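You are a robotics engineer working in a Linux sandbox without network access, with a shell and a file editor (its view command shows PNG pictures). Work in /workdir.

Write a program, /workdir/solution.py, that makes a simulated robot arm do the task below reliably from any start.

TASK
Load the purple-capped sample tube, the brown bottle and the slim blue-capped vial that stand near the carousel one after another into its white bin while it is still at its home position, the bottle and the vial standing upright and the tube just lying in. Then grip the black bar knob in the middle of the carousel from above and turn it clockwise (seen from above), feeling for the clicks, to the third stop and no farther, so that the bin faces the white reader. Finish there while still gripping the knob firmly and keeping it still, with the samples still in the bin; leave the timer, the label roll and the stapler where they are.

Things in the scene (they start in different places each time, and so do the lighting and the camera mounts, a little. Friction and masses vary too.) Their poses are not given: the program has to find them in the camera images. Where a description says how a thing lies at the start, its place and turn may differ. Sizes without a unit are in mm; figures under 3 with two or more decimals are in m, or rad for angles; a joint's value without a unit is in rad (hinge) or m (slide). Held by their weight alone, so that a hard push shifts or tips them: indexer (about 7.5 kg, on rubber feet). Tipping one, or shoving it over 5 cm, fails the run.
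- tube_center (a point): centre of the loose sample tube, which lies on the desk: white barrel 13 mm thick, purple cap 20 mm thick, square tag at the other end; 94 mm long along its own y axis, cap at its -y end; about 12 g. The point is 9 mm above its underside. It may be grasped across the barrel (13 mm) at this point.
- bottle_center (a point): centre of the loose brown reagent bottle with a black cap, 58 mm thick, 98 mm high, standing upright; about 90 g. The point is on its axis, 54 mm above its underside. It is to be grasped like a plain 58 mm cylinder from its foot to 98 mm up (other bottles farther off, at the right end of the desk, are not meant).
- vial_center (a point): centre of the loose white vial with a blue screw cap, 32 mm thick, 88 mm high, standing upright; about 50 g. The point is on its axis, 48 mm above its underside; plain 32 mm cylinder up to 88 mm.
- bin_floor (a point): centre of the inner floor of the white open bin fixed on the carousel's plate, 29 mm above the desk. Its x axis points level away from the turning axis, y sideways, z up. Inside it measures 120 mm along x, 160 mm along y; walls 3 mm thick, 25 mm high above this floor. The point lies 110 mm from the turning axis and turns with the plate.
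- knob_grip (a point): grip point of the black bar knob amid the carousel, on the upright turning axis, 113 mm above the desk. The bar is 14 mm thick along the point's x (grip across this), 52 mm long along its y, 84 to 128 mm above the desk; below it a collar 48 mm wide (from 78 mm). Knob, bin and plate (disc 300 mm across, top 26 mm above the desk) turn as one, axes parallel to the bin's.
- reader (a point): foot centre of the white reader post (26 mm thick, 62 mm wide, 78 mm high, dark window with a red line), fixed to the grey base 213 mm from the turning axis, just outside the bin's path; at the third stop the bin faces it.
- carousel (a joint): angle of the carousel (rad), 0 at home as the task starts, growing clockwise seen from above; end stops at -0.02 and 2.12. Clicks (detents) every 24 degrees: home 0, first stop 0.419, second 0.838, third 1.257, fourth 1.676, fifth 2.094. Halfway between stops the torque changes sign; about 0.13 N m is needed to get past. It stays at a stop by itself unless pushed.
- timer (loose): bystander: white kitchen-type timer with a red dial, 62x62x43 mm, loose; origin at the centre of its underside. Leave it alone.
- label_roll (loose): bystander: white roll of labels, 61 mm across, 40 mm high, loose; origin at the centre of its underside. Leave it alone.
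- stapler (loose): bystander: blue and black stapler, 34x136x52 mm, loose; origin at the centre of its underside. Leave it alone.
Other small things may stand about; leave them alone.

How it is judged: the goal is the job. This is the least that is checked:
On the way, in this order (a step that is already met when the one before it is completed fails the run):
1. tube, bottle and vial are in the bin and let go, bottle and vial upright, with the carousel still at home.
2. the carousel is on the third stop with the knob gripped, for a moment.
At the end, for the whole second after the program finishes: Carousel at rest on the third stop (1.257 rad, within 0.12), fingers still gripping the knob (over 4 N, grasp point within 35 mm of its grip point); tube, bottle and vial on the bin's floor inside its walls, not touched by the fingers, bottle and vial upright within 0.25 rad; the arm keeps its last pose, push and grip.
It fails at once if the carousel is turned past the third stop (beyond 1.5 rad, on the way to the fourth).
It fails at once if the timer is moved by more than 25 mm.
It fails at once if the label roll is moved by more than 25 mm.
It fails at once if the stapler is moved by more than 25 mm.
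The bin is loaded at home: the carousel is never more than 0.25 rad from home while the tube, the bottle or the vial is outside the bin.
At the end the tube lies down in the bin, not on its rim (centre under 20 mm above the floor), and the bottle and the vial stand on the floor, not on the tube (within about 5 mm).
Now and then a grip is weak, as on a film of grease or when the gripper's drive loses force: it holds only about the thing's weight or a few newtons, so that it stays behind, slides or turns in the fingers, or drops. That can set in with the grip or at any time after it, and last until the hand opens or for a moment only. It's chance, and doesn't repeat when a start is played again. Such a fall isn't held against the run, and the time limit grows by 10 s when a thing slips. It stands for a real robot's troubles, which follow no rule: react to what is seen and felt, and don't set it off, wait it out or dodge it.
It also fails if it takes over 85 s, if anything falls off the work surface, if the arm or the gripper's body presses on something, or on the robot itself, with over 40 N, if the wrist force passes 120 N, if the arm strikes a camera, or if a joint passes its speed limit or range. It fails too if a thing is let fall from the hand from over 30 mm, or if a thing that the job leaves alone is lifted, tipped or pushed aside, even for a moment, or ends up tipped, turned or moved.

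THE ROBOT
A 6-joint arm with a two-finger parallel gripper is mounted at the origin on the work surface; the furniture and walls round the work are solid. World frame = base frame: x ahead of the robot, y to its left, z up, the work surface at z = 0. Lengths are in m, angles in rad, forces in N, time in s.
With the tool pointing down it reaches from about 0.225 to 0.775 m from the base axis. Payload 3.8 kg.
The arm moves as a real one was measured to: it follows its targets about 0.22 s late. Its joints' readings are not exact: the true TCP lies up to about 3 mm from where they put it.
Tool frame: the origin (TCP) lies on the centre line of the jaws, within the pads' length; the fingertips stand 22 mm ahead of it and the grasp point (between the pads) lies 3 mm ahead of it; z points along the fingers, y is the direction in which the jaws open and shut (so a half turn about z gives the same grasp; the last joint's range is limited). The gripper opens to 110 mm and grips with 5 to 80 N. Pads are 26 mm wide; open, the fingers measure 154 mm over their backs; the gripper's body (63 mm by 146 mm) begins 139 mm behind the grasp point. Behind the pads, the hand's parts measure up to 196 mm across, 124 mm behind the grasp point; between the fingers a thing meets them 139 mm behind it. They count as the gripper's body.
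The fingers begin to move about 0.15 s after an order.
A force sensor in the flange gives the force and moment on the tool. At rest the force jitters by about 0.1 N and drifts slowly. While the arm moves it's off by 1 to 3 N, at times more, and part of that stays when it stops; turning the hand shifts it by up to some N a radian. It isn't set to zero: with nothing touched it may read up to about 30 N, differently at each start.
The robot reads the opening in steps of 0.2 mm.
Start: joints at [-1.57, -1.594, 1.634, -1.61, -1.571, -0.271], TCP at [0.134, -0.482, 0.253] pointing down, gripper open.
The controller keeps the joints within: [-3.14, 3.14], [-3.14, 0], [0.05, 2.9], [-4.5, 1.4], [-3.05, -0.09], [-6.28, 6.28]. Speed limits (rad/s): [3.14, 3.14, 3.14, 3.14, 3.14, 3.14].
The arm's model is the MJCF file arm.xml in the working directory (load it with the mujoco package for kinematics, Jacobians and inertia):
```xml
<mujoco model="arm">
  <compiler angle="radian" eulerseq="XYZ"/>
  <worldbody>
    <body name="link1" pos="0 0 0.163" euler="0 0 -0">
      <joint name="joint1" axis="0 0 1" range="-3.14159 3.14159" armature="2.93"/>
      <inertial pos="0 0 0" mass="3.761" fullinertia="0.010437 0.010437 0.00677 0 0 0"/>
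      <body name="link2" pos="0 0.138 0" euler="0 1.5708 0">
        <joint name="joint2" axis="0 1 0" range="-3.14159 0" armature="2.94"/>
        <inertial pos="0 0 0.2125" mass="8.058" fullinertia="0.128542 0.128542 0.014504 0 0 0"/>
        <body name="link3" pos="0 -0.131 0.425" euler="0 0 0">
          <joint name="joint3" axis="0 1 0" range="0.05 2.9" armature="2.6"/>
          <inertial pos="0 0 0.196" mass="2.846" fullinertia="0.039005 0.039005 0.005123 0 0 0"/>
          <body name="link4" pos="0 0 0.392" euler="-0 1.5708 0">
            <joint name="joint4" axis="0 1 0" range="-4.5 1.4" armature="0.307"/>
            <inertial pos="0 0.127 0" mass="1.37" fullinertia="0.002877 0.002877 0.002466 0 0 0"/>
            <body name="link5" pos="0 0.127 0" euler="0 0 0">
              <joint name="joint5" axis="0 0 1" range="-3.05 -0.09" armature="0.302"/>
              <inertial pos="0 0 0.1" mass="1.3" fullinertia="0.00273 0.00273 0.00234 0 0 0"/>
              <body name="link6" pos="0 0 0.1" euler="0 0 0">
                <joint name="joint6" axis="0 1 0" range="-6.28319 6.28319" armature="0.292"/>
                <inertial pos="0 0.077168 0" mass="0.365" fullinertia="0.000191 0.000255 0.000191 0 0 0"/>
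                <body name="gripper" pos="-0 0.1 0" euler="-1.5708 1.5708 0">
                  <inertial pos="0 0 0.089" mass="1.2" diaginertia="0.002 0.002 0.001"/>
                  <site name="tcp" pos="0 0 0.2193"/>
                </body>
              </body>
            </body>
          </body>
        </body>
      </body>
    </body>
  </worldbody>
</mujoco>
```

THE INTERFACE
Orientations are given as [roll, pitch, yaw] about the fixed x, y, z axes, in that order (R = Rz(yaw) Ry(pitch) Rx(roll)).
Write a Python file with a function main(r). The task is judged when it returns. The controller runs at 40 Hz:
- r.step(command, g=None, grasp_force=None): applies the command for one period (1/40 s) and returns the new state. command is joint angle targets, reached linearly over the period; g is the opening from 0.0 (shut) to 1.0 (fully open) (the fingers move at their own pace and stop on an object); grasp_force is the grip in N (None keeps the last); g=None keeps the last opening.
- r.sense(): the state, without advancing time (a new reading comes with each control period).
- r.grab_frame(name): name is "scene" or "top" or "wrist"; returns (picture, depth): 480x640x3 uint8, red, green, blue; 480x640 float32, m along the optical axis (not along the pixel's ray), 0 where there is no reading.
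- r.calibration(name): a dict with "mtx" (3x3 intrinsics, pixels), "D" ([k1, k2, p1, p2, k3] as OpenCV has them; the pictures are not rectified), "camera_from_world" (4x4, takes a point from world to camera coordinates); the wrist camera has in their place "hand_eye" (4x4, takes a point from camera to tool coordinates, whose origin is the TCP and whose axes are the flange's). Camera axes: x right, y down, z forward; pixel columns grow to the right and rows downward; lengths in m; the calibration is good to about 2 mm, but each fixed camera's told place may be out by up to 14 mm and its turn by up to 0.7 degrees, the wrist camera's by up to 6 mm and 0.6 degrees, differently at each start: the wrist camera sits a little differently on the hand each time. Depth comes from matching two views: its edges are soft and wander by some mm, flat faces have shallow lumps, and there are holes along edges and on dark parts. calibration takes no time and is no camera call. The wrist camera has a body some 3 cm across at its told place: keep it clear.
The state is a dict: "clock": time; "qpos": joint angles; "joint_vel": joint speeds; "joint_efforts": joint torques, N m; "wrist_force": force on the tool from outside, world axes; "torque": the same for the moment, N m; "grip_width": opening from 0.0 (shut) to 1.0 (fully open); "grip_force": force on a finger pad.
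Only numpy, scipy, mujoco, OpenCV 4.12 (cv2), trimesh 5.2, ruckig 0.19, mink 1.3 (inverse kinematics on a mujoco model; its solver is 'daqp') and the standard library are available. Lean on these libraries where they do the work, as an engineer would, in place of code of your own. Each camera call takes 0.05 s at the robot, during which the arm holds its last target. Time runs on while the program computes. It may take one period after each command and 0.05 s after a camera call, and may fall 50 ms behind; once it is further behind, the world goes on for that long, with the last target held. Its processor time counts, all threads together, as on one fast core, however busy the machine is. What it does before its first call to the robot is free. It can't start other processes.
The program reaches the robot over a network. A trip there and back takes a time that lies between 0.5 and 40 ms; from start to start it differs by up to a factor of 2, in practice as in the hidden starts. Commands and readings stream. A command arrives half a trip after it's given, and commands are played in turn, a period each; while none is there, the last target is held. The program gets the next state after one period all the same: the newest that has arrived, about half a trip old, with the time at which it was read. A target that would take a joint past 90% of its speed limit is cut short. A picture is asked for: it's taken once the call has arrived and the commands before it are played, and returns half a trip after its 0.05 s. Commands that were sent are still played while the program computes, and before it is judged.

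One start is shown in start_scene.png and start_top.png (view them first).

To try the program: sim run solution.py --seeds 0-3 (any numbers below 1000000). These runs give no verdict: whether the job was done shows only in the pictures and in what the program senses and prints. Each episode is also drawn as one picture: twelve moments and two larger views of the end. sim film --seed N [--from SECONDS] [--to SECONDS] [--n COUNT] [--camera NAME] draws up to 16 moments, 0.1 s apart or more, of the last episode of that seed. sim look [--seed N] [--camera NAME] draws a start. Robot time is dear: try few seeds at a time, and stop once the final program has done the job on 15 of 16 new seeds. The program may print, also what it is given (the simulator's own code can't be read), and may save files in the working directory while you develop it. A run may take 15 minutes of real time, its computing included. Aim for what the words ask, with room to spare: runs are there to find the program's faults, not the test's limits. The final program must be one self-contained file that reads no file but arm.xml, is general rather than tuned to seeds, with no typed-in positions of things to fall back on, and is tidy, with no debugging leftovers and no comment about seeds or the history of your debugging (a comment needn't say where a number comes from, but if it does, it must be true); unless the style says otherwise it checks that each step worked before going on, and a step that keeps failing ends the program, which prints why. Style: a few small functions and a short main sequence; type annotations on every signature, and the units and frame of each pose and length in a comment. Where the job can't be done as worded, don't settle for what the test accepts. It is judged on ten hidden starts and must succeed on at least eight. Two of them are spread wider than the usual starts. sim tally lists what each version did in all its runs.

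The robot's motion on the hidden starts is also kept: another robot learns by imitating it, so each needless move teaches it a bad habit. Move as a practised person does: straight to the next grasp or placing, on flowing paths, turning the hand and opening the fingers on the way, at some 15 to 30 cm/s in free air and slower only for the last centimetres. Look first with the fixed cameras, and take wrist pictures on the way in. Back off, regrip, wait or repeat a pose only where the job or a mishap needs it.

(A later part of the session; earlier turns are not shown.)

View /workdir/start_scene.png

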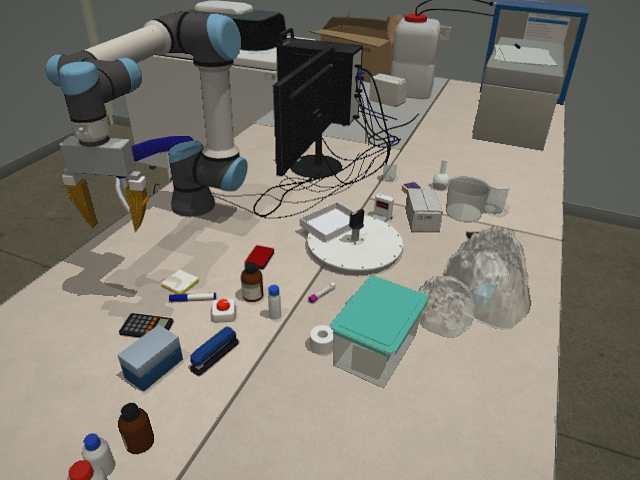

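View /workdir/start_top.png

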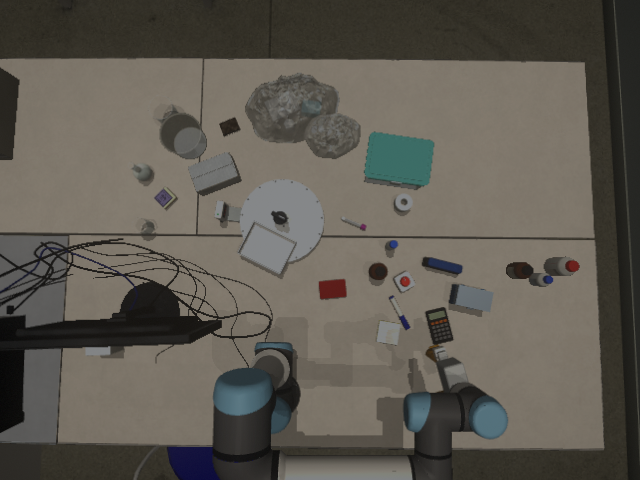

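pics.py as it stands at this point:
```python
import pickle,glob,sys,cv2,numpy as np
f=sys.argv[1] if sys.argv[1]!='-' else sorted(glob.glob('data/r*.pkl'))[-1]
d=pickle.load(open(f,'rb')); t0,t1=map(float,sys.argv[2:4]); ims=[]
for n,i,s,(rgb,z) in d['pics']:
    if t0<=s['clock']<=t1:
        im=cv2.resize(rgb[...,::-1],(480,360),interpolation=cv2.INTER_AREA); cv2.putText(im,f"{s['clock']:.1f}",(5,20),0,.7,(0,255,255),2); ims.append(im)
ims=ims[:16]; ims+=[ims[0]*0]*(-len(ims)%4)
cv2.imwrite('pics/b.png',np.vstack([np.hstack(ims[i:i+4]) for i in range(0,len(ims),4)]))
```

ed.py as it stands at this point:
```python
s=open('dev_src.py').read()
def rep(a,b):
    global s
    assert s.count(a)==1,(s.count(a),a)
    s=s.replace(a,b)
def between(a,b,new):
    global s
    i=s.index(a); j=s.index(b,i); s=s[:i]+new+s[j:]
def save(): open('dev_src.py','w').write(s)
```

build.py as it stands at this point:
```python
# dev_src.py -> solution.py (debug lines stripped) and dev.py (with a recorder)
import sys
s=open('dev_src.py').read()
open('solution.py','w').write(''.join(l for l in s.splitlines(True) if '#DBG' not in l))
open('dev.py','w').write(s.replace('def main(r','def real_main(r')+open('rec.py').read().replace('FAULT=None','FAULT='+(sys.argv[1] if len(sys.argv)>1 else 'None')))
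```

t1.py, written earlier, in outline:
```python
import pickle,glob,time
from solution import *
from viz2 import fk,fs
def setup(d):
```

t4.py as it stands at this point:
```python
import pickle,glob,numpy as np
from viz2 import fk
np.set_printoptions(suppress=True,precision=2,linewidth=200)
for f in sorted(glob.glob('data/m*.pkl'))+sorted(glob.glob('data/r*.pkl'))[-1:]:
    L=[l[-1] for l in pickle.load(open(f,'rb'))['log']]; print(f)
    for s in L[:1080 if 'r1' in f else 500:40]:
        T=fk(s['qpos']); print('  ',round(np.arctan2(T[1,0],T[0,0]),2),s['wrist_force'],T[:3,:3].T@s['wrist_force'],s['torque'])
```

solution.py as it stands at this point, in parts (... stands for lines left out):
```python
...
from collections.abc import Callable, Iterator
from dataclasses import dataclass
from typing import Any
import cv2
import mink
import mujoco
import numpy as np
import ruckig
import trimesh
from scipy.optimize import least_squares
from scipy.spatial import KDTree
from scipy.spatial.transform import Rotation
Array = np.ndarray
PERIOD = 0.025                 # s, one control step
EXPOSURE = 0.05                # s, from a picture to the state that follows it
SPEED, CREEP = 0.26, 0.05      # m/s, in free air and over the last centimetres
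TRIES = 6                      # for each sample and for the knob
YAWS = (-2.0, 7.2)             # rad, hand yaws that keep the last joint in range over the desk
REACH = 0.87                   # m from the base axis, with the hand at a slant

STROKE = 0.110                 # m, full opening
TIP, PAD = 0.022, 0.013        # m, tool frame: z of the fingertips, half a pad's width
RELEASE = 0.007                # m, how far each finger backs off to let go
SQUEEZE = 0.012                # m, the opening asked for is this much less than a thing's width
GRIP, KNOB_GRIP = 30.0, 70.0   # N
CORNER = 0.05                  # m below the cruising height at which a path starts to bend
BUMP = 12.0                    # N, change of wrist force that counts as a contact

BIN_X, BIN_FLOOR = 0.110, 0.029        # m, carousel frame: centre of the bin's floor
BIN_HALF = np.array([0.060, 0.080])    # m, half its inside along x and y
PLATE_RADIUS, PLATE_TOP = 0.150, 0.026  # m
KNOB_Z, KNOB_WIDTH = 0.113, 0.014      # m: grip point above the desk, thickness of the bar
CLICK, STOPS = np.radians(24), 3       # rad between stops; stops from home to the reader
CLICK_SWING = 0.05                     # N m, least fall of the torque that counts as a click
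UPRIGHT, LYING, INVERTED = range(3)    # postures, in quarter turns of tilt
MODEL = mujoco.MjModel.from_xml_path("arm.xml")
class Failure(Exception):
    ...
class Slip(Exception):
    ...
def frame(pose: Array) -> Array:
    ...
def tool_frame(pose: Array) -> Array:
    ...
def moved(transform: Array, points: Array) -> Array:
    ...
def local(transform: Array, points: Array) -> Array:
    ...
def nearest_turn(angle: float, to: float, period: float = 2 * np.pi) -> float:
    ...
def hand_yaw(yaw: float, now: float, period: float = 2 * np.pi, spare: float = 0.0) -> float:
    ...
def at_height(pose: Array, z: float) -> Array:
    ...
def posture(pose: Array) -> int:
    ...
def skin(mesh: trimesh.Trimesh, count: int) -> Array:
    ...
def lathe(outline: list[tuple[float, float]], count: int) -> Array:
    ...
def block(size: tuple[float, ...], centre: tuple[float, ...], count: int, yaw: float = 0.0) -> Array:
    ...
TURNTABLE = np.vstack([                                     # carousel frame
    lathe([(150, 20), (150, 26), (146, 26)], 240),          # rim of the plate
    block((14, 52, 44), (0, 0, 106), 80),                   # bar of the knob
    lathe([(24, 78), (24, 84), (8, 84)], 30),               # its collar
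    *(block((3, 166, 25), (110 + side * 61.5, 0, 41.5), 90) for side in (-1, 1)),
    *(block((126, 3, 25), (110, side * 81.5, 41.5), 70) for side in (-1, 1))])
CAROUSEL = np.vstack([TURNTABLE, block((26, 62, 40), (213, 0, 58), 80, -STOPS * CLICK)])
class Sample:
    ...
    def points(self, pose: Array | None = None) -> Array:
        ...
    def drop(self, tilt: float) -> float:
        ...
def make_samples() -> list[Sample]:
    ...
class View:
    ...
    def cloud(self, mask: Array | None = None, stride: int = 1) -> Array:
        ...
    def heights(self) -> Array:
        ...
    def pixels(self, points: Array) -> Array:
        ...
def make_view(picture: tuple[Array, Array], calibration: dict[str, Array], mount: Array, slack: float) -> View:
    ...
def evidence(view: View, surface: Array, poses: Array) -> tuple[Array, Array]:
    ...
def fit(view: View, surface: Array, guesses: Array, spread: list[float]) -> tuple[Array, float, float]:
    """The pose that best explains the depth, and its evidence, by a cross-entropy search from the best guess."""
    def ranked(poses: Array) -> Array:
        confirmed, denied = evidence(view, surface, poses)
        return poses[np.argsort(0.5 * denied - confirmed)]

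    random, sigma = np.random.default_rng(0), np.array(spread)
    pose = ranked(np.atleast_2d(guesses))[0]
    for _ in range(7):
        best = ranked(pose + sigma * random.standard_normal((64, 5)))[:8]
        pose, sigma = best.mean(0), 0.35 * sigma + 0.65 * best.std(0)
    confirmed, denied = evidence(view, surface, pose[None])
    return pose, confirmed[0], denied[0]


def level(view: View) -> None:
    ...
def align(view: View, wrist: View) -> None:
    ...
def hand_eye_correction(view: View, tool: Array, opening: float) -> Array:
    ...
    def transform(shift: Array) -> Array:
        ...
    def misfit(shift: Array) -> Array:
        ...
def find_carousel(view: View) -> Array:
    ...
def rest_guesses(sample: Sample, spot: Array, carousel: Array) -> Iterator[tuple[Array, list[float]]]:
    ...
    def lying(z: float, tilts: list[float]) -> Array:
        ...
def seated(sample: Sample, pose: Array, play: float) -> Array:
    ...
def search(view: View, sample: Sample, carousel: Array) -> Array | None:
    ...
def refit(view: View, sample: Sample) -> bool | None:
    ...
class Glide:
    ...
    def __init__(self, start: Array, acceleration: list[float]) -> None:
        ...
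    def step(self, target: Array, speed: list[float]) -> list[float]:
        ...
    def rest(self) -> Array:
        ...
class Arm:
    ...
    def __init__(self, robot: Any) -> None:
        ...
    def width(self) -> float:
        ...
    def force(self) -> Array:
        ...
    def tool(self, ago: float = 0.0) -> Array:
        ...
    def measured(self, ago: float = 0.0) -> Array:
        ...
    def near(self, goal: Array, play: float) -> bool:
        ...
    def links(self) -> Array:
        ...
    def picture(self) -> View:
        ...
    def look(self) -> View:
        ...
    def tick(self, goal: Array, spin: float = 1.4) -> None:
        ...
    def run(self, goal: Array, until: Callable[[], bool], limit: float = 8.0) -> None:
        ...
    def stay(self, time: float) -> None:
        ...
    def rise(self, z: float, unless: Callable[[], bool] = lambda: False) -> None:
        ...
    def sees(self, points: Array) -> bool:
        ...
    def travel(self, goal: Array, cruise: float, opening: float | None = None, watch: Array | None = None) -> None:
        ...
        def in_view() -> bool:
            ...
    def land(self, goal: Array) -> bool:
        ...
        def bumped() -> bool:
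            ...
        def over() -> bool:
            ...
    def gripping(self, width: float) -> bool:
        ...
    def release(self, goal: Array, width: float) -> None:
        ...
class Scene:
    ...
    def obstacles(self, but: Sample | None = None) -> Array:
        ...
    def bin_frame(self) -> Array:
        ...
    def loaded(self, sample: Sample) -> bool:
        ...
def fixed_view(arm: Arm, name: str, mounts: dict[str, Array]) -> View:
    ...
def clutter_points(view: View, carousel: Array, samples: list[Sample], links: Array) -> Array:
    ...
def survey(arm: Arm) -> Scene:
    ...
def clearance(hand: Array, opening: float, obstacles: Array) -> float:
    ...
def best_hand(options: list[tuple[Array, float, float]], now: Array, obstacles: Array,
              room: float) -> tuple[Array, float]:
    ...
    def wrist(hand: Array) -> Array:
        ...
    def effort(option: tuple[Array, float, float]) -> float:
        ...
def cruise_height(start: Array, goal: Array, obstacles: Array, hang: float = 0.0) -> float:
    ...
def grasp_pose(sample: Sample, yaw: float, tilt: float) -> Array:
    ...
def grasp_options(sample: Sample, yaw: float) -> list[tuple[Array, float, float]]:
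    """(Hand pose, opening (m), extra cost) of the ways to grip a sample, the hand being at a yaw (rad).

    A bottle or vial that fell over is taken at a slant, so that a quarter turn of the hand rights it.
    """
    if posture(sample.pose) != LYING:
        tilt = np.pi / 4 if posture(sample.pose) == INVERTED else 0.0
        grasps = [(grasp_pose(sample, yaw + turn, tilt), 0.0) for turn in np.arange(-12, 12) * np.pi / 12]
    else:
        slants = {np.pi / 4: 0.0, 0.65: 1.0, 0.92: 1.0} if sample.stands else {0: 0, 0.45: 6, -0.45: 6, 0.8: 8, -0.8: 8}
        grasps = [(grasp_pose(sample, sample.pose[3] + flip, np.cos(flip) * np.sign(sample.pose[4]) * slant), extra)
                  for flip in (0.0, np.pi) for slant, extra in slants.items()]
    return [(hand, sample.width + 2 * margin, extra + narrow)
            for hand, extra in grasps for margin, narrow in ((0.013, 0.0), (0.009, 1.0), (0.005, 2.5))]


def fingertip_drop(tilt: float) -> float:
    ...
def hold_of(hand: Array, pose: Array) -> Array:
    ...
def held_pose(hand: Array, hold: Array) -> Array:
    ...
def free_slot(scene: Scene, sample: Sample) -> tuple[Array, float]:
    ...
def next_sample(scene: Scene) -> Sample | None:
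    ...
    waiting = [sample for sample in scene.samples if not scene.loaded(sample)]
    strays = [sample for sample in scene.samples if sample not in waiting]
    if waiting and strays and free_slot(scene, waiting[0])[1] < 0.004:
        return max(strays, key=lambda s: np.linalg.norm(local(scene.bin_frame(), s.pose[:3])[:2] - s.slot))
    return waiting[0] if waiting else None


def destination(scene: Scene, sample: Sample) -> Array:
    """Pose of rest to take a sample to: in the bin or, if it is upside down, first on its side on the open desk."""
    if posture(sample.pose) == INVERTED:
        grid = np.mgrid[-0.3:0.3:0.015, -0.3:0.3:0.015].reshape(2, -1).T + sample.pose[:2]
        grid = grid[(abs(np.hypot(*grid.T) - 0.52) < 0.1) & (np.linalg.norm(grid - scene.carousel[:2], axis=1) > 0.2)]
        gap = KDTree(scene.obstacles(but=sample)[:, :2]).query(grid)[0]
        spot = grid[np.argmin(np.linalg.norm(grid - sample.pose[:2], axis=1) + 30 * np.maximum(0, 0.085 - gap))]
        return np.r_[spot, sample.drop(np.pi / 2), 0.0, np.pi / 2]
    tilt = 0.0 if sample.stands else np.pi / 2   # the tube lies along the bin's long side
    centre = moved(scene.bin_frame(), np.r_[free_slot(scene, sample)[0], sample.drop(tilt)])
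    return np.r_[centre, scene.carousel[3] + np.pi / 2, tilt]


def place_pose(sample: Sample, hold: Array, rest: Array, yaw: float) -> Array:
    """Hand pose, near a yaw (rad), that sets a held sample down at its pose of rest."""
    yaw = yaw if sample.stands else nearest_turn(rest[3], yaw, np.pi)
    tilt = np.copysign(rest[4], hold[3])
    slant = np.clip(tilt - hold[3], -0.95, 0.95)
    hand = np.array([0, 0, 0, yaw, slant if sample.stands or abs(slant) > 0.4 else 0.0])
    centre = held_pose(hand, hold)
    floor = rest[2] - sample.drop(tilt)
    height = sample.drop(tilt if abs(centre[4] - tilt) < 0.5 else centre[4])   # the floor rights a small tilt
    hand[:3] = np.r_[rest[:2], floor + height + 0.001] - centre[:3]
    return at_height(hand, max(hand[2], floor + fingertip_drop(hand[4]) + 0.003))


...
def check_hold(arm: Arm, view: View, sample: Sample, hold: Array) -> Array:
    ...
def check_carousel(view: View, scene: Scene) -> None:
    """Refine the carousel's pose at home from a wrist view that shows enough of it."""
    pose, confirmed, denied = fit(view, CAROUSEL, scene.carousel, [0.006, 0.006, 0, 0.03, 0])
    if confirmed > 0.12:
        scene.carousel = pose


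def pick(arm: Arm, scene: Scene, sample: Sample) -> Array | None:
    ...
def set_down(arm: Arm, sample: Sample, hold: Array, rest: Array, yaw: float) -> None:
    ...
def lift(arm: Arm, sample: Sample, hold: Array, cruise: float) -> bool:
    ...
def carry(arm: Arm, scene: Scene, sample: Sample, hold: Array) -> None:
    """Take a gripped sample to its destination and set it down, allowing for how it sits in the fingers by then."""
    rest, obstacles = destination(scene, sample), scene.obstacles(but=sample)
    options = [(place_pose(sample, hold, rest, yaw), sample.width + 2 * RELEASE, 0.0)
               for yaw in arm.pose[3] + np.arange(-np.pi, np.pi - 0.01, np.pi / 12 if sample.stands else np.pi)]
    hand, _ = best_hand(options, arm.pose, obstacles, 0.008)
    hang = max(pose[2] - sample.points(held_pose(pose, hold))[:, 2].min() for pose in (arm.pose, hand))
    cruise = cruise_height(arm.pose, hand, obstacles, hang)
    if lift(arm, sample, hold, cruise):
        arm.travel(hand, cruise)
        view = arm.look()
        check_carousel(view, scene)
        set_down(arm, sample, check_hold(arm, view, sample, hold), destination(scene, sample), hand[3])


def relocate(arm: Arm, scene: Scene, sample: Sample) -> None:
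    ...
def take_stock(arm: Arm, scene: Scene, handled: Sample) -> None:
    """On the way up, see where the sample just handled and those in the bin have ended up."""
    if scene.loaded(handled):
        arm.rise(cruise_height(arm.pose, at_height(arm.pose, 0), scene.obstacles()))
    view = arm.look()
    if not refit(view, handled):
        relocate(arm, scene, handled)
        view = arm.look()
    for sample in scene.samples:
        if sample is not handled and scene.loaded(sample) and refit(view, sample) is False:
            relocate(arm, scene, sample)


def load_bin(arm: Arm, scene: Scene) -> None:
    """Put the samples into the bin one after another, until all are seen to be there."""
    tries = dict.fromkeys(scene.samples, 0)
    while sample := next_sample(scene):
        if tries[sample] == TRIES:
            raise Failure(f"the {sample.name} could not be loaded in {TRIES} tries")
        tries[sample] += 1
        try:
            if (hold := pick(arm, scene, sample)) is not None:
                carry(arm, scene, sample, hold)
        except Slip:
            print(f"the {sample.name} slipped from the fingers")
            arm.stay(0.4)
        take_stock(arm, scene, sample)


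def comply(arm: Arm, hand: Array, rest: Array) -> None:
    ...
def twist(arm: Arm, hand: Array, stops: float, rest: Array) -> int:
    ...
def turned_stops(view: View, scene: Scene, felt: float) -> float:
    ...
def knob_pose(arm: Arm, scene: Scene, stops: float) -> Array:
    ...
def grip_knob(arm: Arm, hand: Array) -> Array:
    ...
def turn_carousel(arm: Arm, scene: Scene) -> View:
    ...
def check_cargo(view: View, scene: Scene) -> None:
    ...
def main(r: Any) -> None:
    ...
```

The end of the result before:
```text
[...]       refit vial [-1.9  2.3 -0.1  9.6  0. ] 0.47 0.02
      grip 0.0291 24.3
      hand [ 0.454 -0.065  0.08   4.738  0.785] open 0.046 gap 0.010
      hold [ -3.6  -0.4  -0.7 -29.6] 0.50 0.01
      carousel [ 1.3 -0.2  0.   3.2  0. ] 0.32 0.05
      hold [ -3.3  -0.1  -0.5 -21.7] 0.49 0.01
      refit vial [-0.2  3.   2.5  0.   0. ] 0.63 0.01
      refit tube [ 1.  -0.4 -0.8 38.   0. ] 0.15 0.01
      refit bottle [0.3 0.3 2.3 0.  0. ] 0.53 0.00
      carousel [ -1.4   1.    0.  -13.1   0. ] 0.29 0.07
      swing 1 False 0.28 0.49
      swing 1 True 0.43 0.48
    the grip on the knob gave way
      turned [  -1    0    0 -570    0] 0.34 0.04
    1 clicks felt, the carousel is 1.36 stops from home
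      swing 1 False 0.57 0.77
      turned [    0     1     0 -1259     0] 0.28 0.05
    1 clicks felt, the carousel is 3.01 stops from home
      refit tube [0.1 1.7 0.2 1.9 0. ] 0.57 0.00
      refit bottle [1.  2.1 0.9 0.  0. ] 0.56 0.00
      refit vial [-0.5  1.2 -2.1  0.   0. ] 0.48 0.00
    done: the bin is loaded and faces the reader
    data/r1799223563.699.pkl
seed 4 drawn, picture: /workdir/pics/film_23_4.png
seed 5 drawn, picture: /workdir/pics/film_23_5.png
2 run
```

```bash
cd /workdir; python pics.py data/r1799223536.040.pkl 27 40; python plot.py data/r1799223563.699.pkl 28 40
```

View /workdir/pics/b.png

View /workdir/pics/a.png

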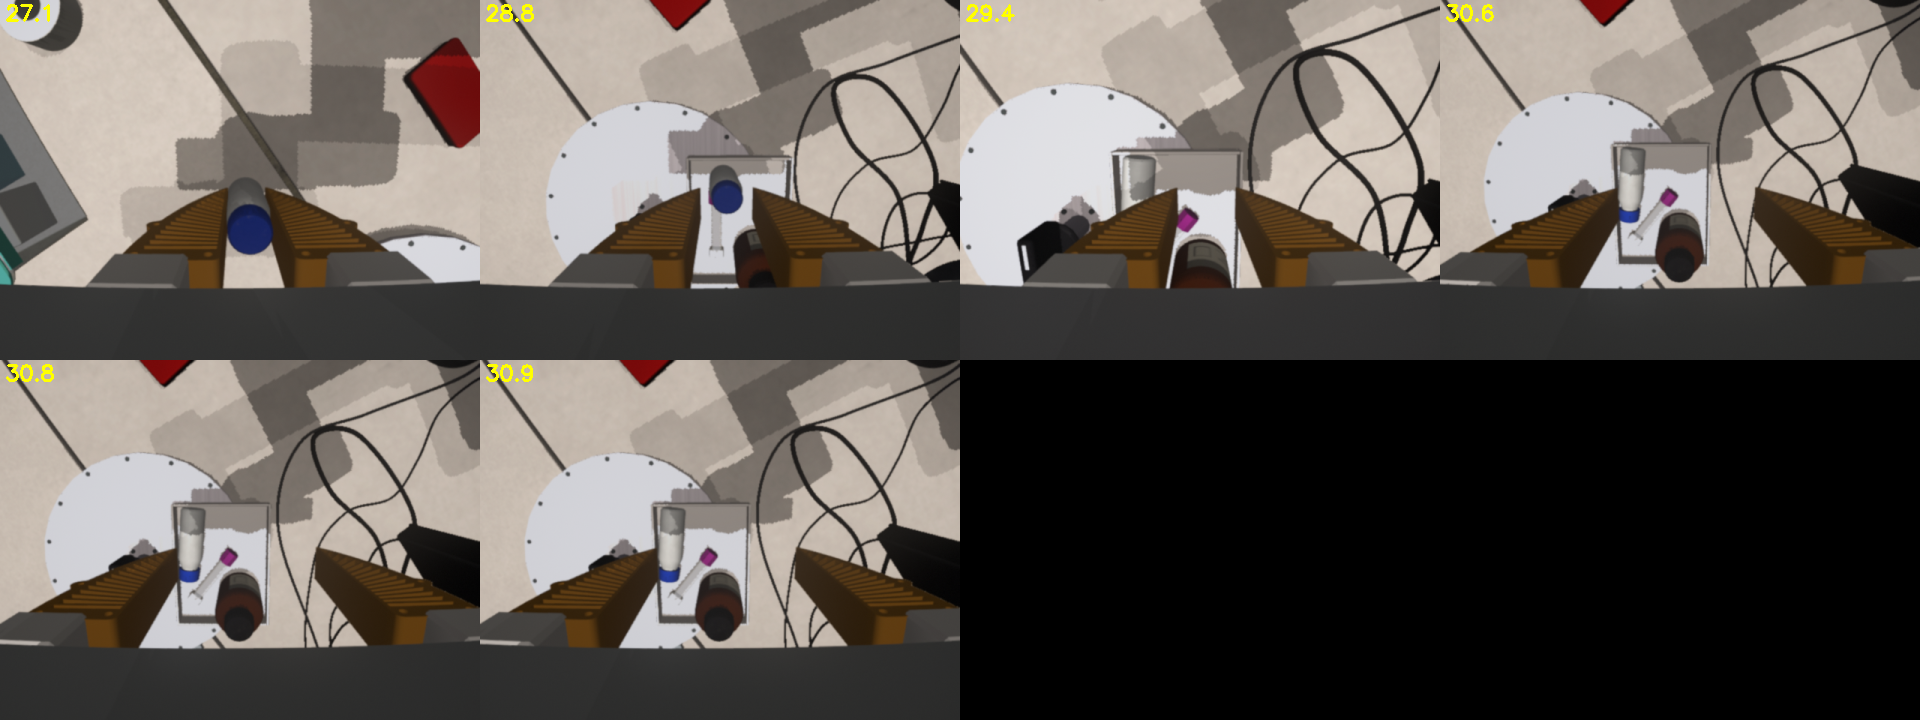

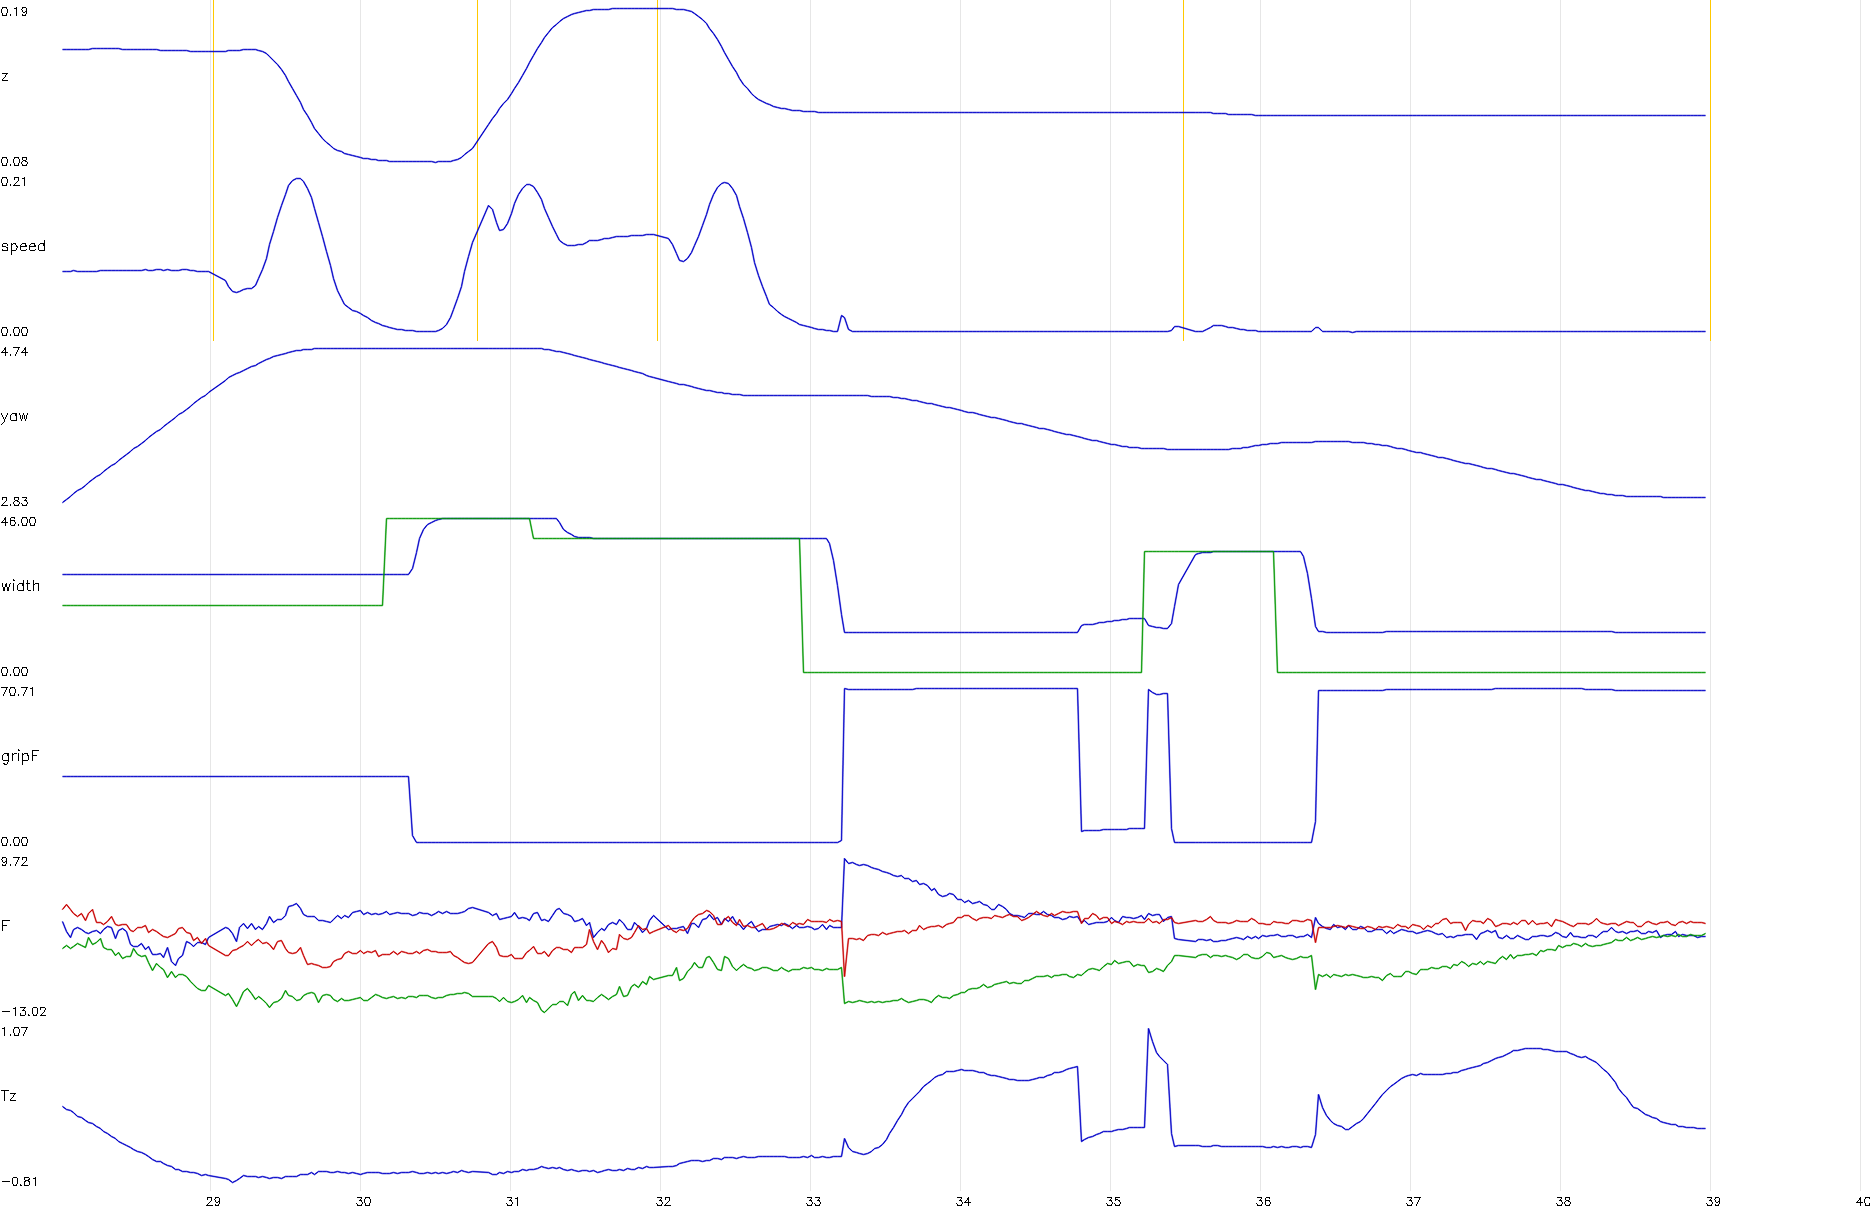

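```bash
cd /workdir; python - <<'E'
from ed import *
rep('''    for _ in range(7):
        best = ranked(pose + sigma * random.standard_normal((64, 5)))[:8]''','''    for count in (160, 96, 64, 48, 48, 48, 48):
        best = ranked(pose + sigma * random.standard_normal((count, 5)))[:8]''')
rep("[0.006, 0.006, 0, 0.03, 0]","[0.007, 0.007, 0, 0.03, 0]")
rep("GRIP, KNOB_GRIP =","SLANT = 0.95                   # rad, greatest tilt of the hand\nGRIP, KNOB_GRIP =")
rep("-0.95, 0.95","-SLANT, SLANT")
rep('''        slants = {np.pi / 4: 0.0, 0.65: 1.0, 0.92: 1.0} if sample.stands else {0: 0, 0.45: 6, -0.45: 6, 0.8: 8, -0.8: 8}
''','''        slants = {0.0: 0, 0.45: 6, -0.45: 6, 0.8: 8, -0.8: 8}   # rad towards the cap: extra cost
        if sample.stands:
            slants = {0.79: 0, 0.68: 1, 0.9: 1, 0.0: 12, -0.45: 14}
''')
rep('''def destination(scene: Scene, sample: Sample) -> Array:
    """Pose of rest to take a sample to: in the bin or, if it is upside down, first on its side on the open desk."""
    if posture(sample.pose) == INVERTED:''','''def destination(scene: Scene, sample: Sample, hold: Array) -> Array:
    """Pose of rest for a held sample: in the bin or, if this hold can't stand it up, on its side on the open desk."""
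    if sample.stands and abs(hold[3]) > SLANT + 0.1:''')
rep("destination(scene, sample), scene","destination(scene, sample, hold), scene")
rep('''        set_down(arm, sample, check_hold(arm, view, sample, hold), destination(scene, sample), hand[3])''','''        set_down(arm, sample, check_hold(arm, view, sample, hold), destination(scene, sample, hold), hand[3])''')
between("    view = arm.look()\n    if not refit(view, handled)","def load_bin(",'''    view = arm.look()
    if refit(view, handled):
        astray = [s for s in scene.samples if s is not handled and scene.loaded(s) and refit(view, s) is False]
    else:
        astray = [handled]
    for sample in astray:
        relocate(arm, scene, sample)
    if astray:   # a fall may have knocked the others about
        view = arm.look()
        for sample in scene.samples:
            if scene.loaded(sample) and (pose := search(view, sample, scene.carousel)) is not None:
                sample.pose = pose


''')
rep("        view = arm.look()\n        stops =","        view = arm.picture()\n        stops =")
save()
E
python build.py; cat > t5.py <<'E'
from t1 import *
S=make_samples()
for f in fs:
    d=pickle.load(open(f,'rb')); H,(v,sc)=setup(d); t=time.process_time(); car=find_carousel(v); print('  ',car,evidence(v,CAROUSEL,car[None])[0],*[search(v,s,car) for s in S],round(time.process_time()-t,2))
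    for sk in (CAROUSEL[CAROUSEL[:,2]>0.056], CAROUSEL[(CAROUSEL[:,2]>0.056)|(CAROUSEL[:,2]<.035)]):
        print('     ',fit(v,sk,car,[.004,.004,0,.04,0]))
import glob
for f in sorted(glob.glob('data/r*.pkl'))[-2:]:
    L=pickle.load(open(f,'rb'))['log']; t=np.array([s['clock'] for *_,s in L]); print(np.diff(t)[np.diff(t)>.04])
E
OMP_NUM_THREADS=1 python t5.py
```

```text
top shift [-11.942  -1.309] scene shift [-5.626  2.313] cam [-4.422  3.447  2.932]
   [0.546 0.041 0.    2.516 0.   ] [0.172] [ 0.642 -0.293  0.009  5.83   1.571] [ 0.429 -0.334  0.054  0.     0.   ] [ 0.483 -0.405  0.048  0.     0.   ] 0.64
      (array([0.547, 0.041, 0.   , 2.483, 0.   ]), np.float32(0.42496452), np.float32(0.24983285))
      (array([0.546, 0.041, 0.   , 2.535, 0.   ]), np.float32(0.23003554), np.float32(0.30556047))
top shift [ 1.382 -6.687] scene shift [-4.61   1.096] cam [-3.411 -3.168  2.125]
   [ 0.644 -0.073  0.     2.723  0.   ] [0.158] [ 0.444 -0.298  0.009  1.833  1.571] [ 0.491 -0.522  0.054  0.     0.   ] [ 0.59  -0.374  0.048  0.     0.   ] 0.68
      (array([ 0.644, -0.074,  0.   ,  2.722,  0.   ]), np.float32(0.40551338), np.float32(0.22472066))
      (array([ 0.645, -0.071,  0.   ,  2.74 ,  0.   ]), np.float32(0.20596369), np.float32(0.38111153))
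top shift [-9.783  0.042] scene shift [ 4.818 -8.699] cam [-5.562  1.186  2.299]
   [ 0.558 -0.055  0.     2.531  0.   ] [0.175] [ 0.614 -0.231  0.009  3.867  1.571] [ 0.474 -0.5    0.054  0.     0.   ] [ 0.451 -0.229  0.048  0.     0.   ] 0.76
      (array([ 0.558, -0.056,  0.   ,  2.531,  0.   ]), np.float32(0.4113014), np.float32(0.2121677))
      (array([ 0.559, -0.056,  0.   ,  2.558,  0.   ]), np.float32(0.25154406), np.float32(0.29784352))
top shift [-5.652 -0.829] scene shift [ 3.859 -9.51 ] cam [-0.846  1.608  3.28 ]
   [0.591 0.001 0.    2.635 0.   ] [0.173] [ 0.532 -0.372  0.009  4.652  1.571] [ 0.657 -0.307  0.054  0.     0.   ] [ 0.392 -0.296  0.048  0.     0.   ] 0.39
      (array([0.595, 0.004, 0.   , 2.657, 0.   ]), np.float32(0.4387533), np.float32(0.20587462))
      (array([0.592, 0.002, 0.   , 2.658, 0.   ]), np.float32(0.24423398), np.float32(0.28266242))
top shift [-2.941 -2.616] scene shift [-3.975  0.212] cam [ 2.928  2.512 -1.076]
   [ 0.584 -0.079  0.     2.522  0.   ] [0.142] [ 0.581 -0.307  0.009  4.207  1.571] [ 0.356 -0.311  0.054  0.     0.   ] [ 0.478 -0.44   0.048  0.     0.   ] 0.75
      (array([ 0.592, -0.077,  0.   ,  2.602,  0.   ]), np.float32(0.43251705), np.float32(0.23902753))
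      (array([ 0.592, -0.078,  0.   ,  2.607,  0.   ]), np.float32(0.24693549), np.float32(0.34025195))
top shift [ 2.304 -8.817] scene shift [ 6.588 -0.881] cam [ 0.392  0.756 -4.205]
   [0.552 0.03  0.    2.493 0.   ] [0.171] [ 0.443 -0.324  0.009  2.157  1.571] [ 0.443 -0.454  0.054  0.     0.   ] [ 0.591 -0.238  0.048  0.     0.   ] 0.57
      (array([0.554, 0.03 , 0.   , 2.501, 0.   ]), np.float32(0.3974628), np.float32(0.20457451))
      (array([0.552, 0.029, 0.   , 2.494, 0.   ]), np.float32(0.21001486), np.float32(0.362177))
top shift [-1.035 -4.073] scene shift [1.644 0.747] cam [-1.417  2.747  5.298]
   [ 0.602 -0.123  0.     2.731  0.   ] [0.17] [ 0.487 -0.445  0.009  2.5    1.571] [ 0.633 -0.339  0.054  0.     0.   ] [ 0.455 -0.312  0.048  0.     0.   ] 0.58
      (array([ 0.602, -0.122,  0.   ,  2.729,  0.   ]), np.float32(0.37080783), np.float32(0.20946288))
      (array([ 0.602, -0.123,  0.   ,  2.73 ,  0.   ]), np.float32(0.22459775), np.float32(0.29979652))
top shift [5.045 5.516] scene shift [-1.486 -7.426] cam [-0.783 -1.597  3.02 ]
   [ 0.64  -0.1    0.     2.563  0.   ] [0.164] [ 0.41  -0.491  0.009  1.021  1.571] [ 0.631 -0.337  0.054  0.     0.   ] [ 0.493 -0.23   0.048  0.     0.   ] 0.51
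      (array([ 0.642, -0.101,  0.   ,  2.533,  0.   ]), np.float32(0.3915153), np.float32(0.20387821))
      (array([ 0.641, -0.101,  0.   ,  2.598,  0.   ]), np.float32(0.21490303), np.float32(0.32929617))
top shift [-12.413  -8.153] scene shift [12.289 -6.381] cam [-2.259  2.88   3.705]
   [ 0.659 -0.097  0.     2.665  0.   ] [0.179] [ 0.395 -0.296  0.009  5.864  1.571] [ 0.606 -0.304  0.054  0.     0.   ] [ 0.503 -0.387  0.048  0.     0.   ] 0.66
      (array([ 0.661, -0.096,  0.   ,  2.692,  0.   ]), np.float32(0.3914361), np.float32(0.1807563))
      (array([ 0.659, -0.093,  0.   ,  2.712,  0.   ]), np.float32(0.2434203), np.float32(0.2631486))
top shift [-2.543  3.391] scene shift [-8.156 -7.277] cam [-2.608 -1.652  2.781]
   [ 0.574 -0.002  0.     2.674  0.   ] [0.151] [ 0.608 -0.34   0.009  2.3    1.571] [ 0.492 -0.515  0.054  0.     0.   ] [ 0.441 -0.29   0.048  0.     0.   ] 0.79
      (array([ 0.575, -0.007,  0.   ,  2.68 ,  0.   ]), np.float32(0.38773286), np.float32(0.23733371))
      (array([ 0.576, -0.002,  0.   ,  2.696,  0.   ]), np.float32(0.17558716), np.float32(0.34234396))
[0.108 0.108 0.1   0.183 0.258 0.108 0.108 0.108 0.1   0.1   0.108 0.108 0.15  0.1   0.108 0.108 0.108 0.1  ]
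[0.108 0.108 0.1   0.108 0.108 0.183 0.108 0.108 0.1   0.108 0.108 0.1   0.108 0.108 0.108 0.192 0.108 0.1   0.108 0.108 0.1   0.108]
```

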